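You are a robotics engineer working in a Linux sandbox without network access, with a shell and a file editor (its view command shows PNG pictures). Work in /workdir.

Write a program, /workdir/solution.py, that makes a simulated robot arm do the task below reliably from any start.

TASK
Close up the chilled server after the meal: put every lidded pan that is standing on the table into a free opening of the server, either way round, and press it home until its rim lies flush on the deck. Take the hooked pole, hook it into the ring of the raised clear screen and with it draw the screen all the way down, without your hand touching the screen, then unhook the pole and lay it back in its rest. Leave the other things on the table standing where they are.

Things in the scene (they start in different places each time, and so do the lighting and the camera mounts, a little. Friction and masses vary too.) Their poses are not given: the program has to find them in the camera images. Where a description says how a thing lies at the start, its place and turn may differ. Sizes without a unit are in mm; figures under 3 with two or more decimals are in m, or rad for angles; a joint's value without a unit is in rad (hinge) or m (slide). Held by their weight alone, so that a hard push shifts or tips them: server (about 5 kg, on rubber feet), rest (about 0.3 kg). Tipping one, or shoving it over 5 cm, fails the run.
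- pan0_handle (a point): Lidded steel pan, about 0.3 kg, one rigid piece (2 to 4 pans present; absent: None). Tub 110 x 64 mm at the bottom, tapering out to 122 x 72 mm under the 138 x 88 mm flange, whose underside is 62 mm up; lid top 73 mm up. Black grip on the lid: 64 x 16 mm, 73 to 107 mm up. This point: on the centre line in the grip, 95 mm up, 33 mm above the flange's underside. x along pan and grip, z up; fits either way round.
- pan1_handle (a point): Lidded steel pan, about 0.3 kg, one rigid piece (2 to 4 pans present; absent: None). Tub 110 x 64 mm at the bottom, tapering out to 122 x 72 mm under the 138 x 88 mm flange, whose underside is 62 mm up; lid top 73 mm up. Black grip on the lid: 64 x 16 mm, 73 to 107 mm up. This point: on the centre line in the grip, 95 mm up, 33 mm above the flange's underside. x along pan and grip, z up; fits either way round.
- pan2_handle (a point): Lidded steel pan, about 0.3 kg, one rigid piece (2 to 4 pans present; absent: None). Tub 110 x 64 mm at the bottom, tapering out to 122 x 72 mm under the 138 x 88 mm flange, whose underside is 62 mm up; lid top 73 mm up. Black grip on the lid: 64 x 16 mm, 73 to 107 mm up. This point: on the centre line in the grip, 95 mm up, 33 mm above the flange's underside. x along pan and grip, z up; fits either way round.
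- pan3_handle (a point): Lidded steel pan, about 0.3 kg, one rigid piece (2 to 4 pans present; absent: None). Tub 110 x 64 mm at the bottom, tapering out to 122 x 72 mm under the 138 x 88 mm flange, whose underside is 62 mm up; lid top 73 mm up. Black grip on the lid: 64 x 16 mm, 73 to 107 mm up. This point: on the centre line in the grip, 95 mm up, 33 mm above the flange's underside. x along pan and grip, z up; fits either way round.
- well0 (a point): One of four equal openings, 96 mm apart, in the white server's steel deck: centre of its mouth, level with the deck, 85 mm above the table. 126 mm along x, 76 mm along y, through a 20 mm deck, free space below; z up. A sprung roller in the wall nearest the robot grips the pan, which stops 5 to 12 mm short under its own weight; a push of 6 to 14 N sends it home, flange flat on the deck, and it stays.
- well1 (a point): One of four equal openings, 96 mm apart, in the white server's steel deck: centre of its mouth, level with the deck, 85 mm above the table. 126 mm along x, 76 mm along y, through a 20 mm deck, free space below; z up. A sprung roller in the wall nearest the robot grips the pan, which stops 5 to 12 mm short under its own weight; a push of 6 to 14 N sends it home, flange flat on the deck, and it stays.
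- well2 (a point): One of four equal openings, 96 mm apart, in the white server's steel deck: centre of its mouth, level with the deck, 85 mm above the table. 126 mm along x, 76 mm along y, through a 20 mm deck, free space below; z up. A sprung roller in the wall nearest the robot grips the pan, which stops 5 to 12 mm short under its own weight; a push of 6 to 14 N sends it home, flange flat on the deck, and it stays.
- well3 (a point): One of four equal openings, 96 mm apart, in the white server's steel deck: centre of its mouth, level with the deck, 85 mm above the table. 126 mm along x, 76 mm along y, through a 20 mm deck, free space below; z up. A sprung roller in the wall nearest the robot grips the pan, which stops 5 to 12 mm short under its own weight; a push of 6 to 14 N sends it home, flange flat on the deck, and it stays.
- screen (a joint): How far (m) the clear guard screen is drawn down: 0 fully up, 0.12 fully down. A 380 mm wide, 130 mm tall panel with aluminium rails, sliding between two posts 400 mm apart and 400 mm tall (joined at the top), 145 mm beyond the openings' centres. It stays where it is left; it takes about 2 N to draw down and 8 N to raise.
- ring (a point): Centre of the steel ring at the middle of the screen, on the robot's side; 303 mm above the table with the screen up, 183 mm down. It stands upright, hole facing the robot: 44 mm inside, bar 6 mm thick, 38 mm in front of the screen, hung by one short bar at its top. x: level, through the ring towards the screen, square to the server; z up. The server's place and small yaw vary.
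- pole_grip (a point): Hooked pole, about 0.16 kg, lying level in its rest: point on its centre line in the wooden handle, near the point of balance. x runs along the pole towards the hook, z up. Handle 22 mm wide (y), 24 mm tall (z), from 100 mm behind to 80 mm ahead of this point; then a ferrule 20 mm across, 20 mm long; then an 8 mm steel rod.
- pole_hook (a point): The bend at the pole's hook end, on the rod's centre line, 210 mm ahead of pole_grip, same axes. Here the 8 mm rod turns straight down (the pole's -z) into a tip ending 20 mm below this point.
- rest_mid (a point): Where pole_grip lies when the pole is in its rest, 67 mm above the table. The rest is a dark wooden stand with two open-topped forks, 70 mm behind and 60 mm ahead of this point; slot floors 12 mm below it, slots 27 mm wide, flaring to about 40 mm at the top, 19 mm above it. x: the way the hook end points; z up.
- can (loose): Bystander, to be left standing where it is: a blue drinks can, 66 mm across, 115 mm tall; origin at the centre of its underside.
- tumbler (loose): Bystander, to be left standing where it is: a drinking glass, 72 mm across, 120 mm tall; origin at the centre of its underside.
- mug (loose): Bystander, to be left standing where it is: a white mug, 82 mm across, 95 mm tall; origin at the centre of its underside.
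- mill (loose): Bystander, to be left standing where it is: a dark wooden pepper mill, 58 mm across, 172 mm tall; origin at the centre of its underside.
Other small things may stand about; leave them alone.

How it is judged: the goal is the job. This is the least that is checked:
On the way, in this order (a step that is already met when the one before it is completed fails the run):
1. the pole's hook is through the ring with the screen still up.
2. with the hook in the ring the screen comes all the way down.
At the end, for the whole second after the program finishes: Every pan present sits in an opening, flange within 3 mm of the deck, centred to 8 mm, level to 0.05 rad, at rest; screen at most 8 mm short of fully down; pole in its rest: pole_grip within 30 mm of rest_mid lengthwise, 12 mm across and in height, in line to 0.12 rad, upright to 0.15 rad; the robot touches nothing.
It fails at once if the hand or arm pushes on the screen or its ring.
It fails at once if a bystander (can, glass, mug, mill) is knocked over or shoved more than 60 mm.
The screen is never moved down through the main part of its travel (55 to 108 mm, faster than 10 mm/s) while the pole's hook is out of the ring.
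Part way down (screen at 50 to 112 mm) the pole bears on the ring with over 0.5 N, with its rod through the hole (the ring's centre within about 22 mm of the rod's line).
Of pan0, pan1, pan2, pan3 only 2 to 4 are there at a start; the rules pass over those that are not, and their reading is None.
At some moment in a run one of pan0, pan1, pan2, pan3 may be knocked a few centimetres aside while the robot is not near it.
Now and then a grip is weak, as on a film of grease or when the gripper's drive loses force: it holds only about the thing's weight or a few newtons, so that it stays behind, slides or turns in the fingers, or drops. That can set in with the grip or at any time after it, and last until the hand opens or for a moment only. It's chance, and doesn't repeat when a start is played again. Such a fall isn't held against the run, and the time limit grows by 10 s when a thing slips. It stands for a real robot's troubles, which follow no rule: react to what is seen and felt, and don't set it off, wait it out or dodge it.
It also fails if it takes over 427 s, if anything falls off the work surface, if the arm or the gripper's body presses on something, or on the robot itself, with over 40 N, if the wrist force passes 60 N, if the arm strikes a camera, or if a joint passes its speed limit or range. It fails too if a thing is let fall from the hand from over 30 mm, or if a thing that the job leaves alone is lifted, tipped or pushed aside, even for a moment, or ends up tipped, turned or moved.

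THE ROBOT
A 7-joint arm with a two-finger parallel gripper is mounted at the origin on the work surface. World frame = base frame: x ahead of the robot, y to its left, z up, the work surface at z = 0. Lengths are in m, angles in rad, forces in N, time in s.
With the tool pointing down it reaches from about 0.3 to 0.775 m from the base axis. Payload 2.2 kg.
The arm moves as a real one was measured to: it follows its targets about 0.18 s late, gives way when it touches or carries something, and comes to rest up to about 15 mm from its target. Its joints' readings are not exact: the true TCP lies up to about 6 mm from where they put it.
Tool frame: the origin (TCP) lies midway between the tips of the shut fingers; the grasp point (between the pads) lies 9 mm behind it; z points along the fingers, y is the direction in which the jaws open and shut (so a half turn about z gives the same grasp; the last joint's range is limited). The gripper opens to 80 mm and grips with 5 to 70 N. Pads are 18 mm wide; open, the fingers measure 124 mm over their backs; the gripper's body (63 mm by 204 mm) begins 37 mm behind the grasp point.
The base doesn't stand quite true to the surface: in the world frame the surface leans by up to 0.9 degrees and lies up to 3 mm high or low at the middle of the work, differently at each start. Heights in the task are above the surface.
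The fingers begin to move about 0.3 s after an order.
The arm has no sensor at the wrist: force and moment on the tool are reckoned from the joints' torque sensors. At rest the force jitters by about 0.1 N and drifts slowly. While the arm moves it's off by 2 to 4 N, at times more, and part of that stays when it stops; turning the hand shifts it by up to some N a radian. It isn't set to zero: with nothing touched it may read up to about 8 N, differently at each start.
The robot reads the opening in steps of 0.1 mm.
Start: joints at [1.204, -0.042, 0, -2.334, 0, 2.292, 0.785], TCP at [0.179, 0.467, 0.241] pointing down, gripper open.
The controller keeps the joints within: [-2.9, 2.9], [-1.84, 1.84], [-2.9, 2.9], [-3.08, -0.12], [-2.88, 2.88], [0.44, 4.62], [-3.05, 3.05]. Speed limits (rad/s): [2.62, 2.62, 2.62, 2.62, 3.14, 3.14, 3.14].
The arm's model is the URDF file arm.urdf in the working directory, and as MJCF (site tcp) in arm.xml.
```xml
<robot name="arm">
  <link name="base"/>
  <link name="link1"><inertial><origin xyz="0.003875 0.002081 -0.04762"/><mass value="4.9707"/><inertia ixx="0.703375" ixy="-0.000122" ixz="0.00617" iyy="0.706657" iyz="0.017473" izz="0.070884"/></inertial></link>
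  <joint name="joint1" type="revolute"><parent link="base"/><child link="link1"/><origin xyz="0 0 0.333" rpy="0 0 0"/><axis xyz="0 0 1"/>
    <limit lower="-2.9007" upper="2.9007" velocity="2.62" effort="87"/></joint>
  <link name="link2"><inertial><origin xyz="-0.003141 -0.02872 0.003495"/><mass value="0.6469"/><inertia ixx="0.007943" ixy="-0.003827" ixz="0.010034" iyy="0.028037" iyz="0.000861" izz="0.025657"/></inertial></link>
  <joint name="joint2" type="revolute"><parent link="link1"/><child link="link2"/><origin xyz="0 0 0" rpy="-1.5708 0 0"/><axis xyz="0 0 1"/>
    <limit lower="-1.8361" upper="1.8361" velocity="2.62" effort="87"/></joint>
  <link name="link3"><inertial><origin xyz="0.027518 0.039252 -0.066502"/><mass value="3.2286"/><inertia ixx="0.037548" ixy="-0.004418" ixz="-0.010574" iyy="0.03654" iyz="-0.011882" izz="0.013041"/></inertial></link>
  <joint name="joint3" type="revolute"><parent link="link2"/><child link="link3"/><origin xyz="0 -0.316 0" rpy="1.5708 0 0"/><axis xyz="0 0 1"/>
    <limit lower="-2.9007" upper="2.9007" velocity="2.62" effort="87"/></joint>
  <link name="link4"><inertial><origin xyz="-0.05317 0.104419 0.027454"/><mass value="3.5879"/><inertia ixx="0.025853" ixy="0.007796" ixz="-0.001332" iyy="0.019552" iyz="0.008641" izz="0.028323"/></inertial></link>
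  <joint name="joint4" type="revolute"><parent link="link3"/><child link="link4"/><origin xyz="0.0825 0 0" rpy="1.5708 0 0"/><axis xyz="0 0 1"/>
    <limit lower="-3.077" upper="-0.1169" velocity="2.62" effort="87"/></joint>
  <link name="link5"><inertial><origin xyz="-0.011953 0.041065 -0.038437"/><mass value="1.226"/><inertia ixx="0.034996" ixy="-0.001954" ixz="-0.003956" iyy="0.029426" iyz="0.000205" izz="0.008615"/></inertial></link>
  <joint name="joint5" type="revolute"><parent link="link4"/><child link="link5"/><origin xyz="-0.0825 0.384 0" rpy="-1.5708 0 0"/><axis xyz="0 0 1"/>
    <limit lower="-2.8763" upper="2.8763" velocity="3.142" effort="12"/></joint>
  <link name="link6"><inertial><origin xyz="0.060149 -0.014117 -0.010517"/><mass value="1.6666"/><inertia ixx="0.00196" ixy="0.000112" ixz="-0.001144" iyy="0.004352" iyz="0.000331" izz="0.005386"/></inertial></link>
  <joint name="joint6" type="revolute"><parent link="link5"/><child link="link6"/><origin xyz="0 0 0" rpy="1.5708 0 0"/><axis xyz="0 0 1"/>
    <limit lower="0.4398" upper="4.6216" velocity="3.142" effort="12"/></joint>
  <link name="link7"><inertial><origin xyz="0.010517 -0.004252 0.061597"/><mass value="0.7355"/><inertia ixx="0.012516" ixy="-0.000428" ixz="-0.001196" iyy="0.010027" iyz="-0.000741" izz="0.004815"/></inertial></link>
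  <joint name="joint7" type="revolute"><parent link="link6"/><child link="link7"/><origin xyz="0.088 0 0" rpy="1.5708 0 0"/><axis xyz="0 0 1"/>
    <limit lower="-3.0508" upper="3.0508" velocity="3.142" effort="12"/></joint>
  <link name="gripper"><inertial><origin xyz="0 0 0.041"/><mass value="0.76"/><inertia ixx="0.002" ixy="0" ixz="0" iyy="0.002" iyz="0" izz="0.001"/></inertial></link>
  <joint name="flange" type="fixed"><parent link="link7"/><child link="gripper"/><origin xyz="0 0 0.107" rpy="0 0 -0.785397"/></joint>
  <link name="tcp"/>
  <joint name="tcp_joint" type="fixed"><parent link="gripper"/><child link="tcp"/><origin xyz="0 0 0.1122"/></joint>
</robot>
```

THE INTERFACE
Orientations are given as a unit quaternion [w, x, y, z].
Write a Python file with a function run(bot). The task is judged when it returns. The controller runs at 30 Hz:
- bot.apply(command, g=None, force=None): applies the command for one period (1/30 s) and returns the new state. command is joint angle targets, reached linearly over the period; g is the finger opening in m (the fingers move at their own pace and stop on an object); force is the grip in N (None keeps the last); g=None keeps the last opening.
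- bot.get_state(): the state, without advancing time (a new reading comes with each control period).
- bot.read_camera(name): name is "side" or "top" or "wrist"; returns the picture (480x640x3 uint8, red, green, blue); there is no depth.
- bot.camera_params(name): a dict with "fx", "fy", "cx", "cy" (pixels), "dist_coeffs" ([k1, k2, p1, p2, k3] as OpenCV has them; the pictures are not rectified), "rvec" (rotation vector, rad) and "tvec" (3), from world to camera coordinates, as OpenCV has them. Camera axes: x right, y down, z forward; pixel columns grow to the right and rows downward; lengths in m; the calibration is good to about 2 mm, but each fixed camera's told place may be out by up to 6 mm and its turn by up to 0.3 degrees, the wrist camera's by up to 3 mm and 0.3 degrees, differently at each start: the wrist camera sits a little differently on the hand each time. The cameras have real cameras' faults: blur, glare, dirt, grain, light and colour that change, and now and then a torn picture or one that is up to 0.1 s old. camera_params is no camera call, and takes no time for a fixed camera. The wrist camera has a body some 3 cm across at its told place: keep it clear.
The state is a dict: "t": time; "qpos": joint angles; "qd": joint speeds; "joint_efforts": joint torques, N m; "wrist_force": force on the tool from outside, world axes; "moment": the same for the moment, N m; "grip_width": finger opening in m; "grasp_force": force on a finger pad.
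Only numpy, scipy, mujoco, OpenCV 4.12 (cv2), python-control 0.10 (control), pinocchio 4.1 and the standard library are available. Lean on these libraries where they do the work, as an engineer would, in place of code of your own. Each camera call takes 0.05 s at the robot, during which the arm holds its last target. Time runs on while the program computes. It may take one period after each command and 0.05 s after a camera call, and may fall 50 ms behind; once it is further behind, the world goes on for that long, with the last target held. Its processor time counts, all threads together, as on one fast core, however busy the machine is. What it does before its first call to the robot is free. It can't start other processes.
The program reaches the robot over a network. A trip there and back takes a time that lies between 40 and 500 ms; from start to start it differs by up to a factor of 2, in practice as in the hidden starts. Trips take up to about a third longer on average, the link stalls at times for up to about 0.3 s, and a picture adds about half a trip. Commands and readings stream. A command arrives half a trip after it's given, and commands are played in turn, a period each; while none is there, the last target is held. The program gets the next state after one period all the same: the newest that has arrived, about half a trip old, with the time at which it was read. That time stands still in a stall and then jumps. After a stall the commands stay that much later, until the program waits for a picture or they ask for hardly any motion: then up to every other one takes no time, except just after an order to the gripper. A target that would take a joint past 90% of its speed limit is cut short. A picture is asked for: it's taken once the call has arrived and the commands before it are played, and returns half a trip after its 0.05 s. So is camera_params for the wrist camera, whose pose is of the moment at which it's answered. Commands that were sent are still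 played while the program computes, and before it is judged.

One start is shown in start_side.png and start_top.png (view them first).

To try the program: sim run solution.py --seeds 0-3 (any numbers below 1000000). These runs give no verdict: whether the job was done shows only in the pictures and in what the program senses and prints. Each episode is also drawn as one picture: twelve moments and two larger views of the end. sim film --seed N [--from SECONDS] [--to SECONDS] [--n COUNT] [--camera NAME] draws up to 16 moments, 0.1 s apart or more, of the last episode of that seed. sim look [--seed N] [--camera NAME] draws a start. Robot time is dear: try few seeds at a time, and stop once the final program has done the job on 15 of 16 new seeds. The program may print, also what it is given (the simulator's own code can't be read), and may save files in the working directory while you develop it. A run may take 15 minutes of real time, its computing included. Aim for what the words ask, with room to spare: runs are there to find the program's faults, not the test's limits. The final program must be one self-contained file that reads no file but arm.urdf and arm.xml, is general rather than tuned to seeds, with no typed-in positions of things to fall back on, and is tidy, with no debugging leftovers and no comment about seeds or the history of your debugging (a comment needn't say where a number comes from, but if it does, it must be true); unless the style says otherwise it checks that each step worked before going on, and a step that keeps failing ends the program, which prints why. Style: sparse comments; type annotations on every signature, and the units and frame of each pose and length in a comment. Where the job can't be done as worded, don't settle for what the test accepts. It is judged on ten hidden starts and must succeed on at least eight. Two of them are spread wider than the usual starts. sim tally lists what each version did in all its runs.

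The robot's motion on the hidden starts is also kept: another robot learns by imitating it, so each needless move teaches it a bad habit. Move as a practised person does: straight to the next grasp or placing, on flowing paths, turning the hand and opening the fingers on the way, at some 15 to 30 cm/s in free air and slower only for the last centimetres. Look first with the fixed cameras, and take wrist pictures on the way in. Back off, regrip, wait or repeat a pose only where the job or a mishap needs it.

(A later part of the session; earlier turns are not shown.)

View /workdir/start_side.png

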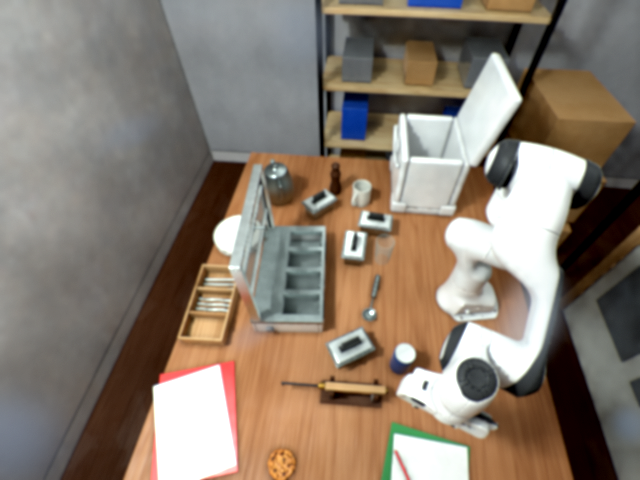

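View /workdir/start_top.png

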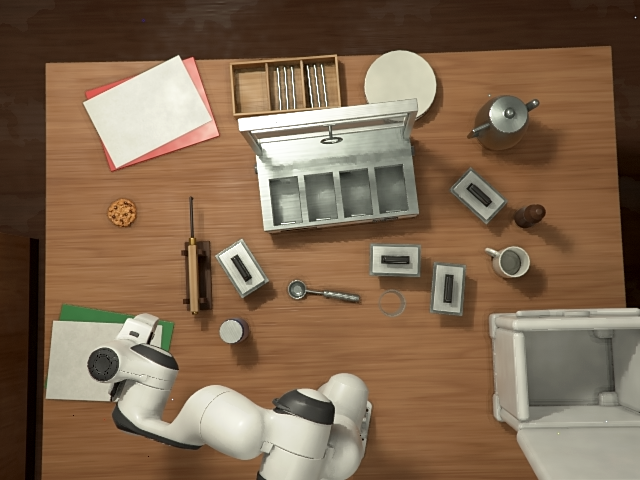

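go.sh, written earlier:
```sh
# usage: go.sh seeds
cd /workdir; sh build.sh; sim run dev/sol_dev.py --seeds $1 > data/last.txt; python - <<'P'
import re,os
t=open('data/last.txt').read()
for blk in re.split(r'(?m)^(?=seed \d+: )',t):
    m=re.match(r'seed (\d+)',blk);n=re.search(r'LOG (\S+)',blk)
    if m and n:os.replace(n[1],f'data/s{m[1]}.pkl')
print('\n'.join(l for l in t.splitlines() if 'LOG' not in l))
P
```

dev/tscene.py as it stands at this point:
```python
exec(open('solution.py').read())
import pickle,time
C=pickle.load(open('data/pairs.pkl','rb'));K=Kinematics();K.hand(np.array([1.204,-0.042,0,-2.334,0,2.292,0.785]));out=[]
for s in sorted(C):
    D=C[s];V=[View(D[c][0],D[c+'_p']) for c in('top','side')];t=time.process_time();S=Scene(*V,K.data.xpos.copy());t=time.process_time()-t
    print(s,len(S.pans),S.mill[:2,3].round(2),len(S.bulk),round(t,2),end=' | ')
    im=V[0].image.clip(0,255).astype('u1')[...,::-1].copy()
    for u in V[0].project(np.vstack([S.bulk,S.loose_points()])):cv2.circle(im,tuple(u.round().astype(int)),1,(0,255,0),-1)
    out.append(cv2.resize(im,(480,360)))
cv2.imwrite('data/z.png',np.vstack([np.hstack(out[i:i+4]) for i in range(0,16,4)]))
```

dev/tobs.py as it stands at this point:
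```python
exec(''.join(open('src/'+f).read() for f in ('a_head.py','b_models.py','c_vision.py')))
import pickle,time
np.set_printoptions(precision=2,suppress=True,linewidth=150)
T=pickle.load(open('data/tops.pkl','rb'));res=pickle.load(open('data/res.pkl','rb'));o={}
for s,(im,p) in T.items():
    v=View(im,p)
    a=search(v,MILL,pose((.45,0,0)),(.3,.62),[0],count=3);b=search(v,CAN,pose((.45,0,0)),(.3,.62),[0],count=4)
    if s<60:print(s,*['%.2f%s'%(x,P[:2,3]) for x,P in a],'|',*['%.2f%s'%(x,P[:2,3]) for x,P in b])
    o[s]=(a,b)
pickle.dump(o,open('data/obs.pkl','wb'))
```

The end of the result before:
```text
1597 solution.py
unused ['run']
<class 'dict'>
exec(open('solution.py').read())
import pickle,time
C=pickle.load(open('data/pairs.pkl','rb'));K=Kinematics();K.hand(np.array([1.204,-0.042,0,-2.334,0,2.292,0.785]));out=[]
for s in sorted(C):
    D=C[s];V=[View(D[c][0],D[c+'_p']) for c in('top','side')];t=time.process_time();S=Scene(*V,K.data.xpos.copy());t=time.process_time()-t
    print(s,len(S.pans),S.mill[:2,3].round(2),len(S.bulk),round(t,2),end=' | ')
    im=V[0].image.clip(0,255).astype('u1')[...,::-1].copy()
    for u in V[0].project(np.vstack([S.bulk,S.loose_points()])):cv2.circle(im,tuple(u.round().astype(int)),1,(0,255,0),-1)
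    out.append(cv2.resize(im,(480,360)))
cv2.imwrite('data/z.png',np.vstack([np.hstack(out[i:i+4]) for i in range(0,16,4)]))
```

```bash
cd /workdir && python - <<'E'
exec(open('/workdir/dev/lib.py').read())
old={'__name__':'__main__'};import glob
exec(''.join(l for f in sorted(glob.glob('/tmp/src_backup/*.py')) for l in open(f) if '#DEV' not in l),old)
C=pickle.load(open('data/pairs.pkl','rb'));K=Kinematics();J=K.links(np.array([1.204,-0.042,0,-2.334,0,2.292,0.785]));w=np.zeros(4)
for s,D in C.items():
    a,b=[c(*[V(D[n][0],D[n+'_p']) for n in('top','side')],J) for c,V in((Scene,View),(old['Scene'],old['View']))]
    d=np.array([distance(getattr(a,k),getattr(b,k)) for k in('server','pole','can','mill')]);w=np.maximum(w,d)
    if d.max()>.006 or len(a.pans)!=len(b.pans):print(s,d,a.mill[:2,3],b.mill[:2,3])
print(w);T=pickle.load(open('data/tops.pkl','rb'));o=[]
for s,(im,P) in T.items():
    v=View(im,P);a=search_table(v,POLE,POLE_HEIGHT,spread(.9,.03),2);c=search_table(v,CAN,0,[0],2);o.append([a[0][0],a[1][0],c[0][0],c[0][0]-c[1][0],*c[0][1][:2,3]])
print(np.percentile(o,[0,2,50,100],axis=0))
E
sh go.sh 71,109;  touch data/faults/{grease_1_1.5_nopans,weak_1_6.2_nopans,drop_1_1.6_pansonly,drop_1_1.5_pansonly}; sh go.sh 33,34,37,39
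```

```text
[0. 0. 0. 0.]
[[1.0223 0.6629 0.9252 0.2643 0.16   0.1675]
 [1.1859 0.6737 0.9991 0.2686 0.1782 0.1885]
 [1.3068 0.7397 1.0501 0.3542 0.295  0.2425]
 [1.3556 0.9044 1.0775 0.4598 0.4425 0.36  ]]
seed 71: ran (50.94 s, 1.32 s of it while the program computed)
  peaks (forces smoothed over 0.04 s; joint_speed as a share of its limit): {'wrist_N': 25.86, 'joint_speed': 0.43}
  printed:
    Done: pans seated, screen down, pole in its rest
seed 109: ran (47.71 s, 1.4 s of it while the program computed)
  peaks (forces smoothed over 0.04 s; joint_speed as a share of its limit): {'wrist_N': 26.47, 'joint_speed': 0.59}
  printed:
    Done: pans seated, screen down, pole in its rest
seed 71 drawn, picture: /workdir/pics/film_78_71.png
seed 109 drawn, picture: /workdir/pics/film_78_109.png
2 run
seed 33: ran (49.34 s, 3.99 s of it while the program computed)
  peaks (forces smoothed over 0.04 s; joint_speed as a share of its limit): {'wrist_N': 24.62, 'joint_speed': 0.43}
  printed:
    FAULT drop_1_1.6_pansonly
    A pan was not held firmly
    A pan was not held firmly
    Stopped: pans only
seed 34: ran (35.55 s, 3.26 s of it while the program computed)
  peaks (forces smoothed over 0.04 s; joint_speed as a share of its limit): {'wrist_N': 23.41, 'joint_speed': 0.41}
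  printed:
    FAULT drop_1_1.5_pansonly
    A pan was not held firmly
    Stopped: pans only
seed 37: ran (41.6 s, 1.67 s of it while the program computed)
  peaks (forces smoothed over 0.04 s; joint_speed as a share of its limit): {'wrist_N': 3.64, 'joint_speed': 0.46}
  printed:
    FAULT grease_1_1.5_nopans
    The pole slipped in the fingers
    Done: pans seated, screen down, pole in its rest
seed 39: ran (72.13 s, 3.06 s of it while the program computed)
  peaks (forces smoothed over 0.04 s; joint_speed as a share of its limit): {'wrist_N': 11.18, 'joint_speed': 0.4}
  printed:
    FAULT weak_1_6.2_nopans
    Stopped: the screen will not come down
seed 33 drawn, picture: /workdir/pics/film_82_33.png
seed 34 drawn, picture: /workdir/pics/film_82_34.png
seed 37 drawn, picture: /workdir/pics/film_82_37.png
seed 39 drawn, picture: /workdir/pics/film_82_39.png
4 run
```

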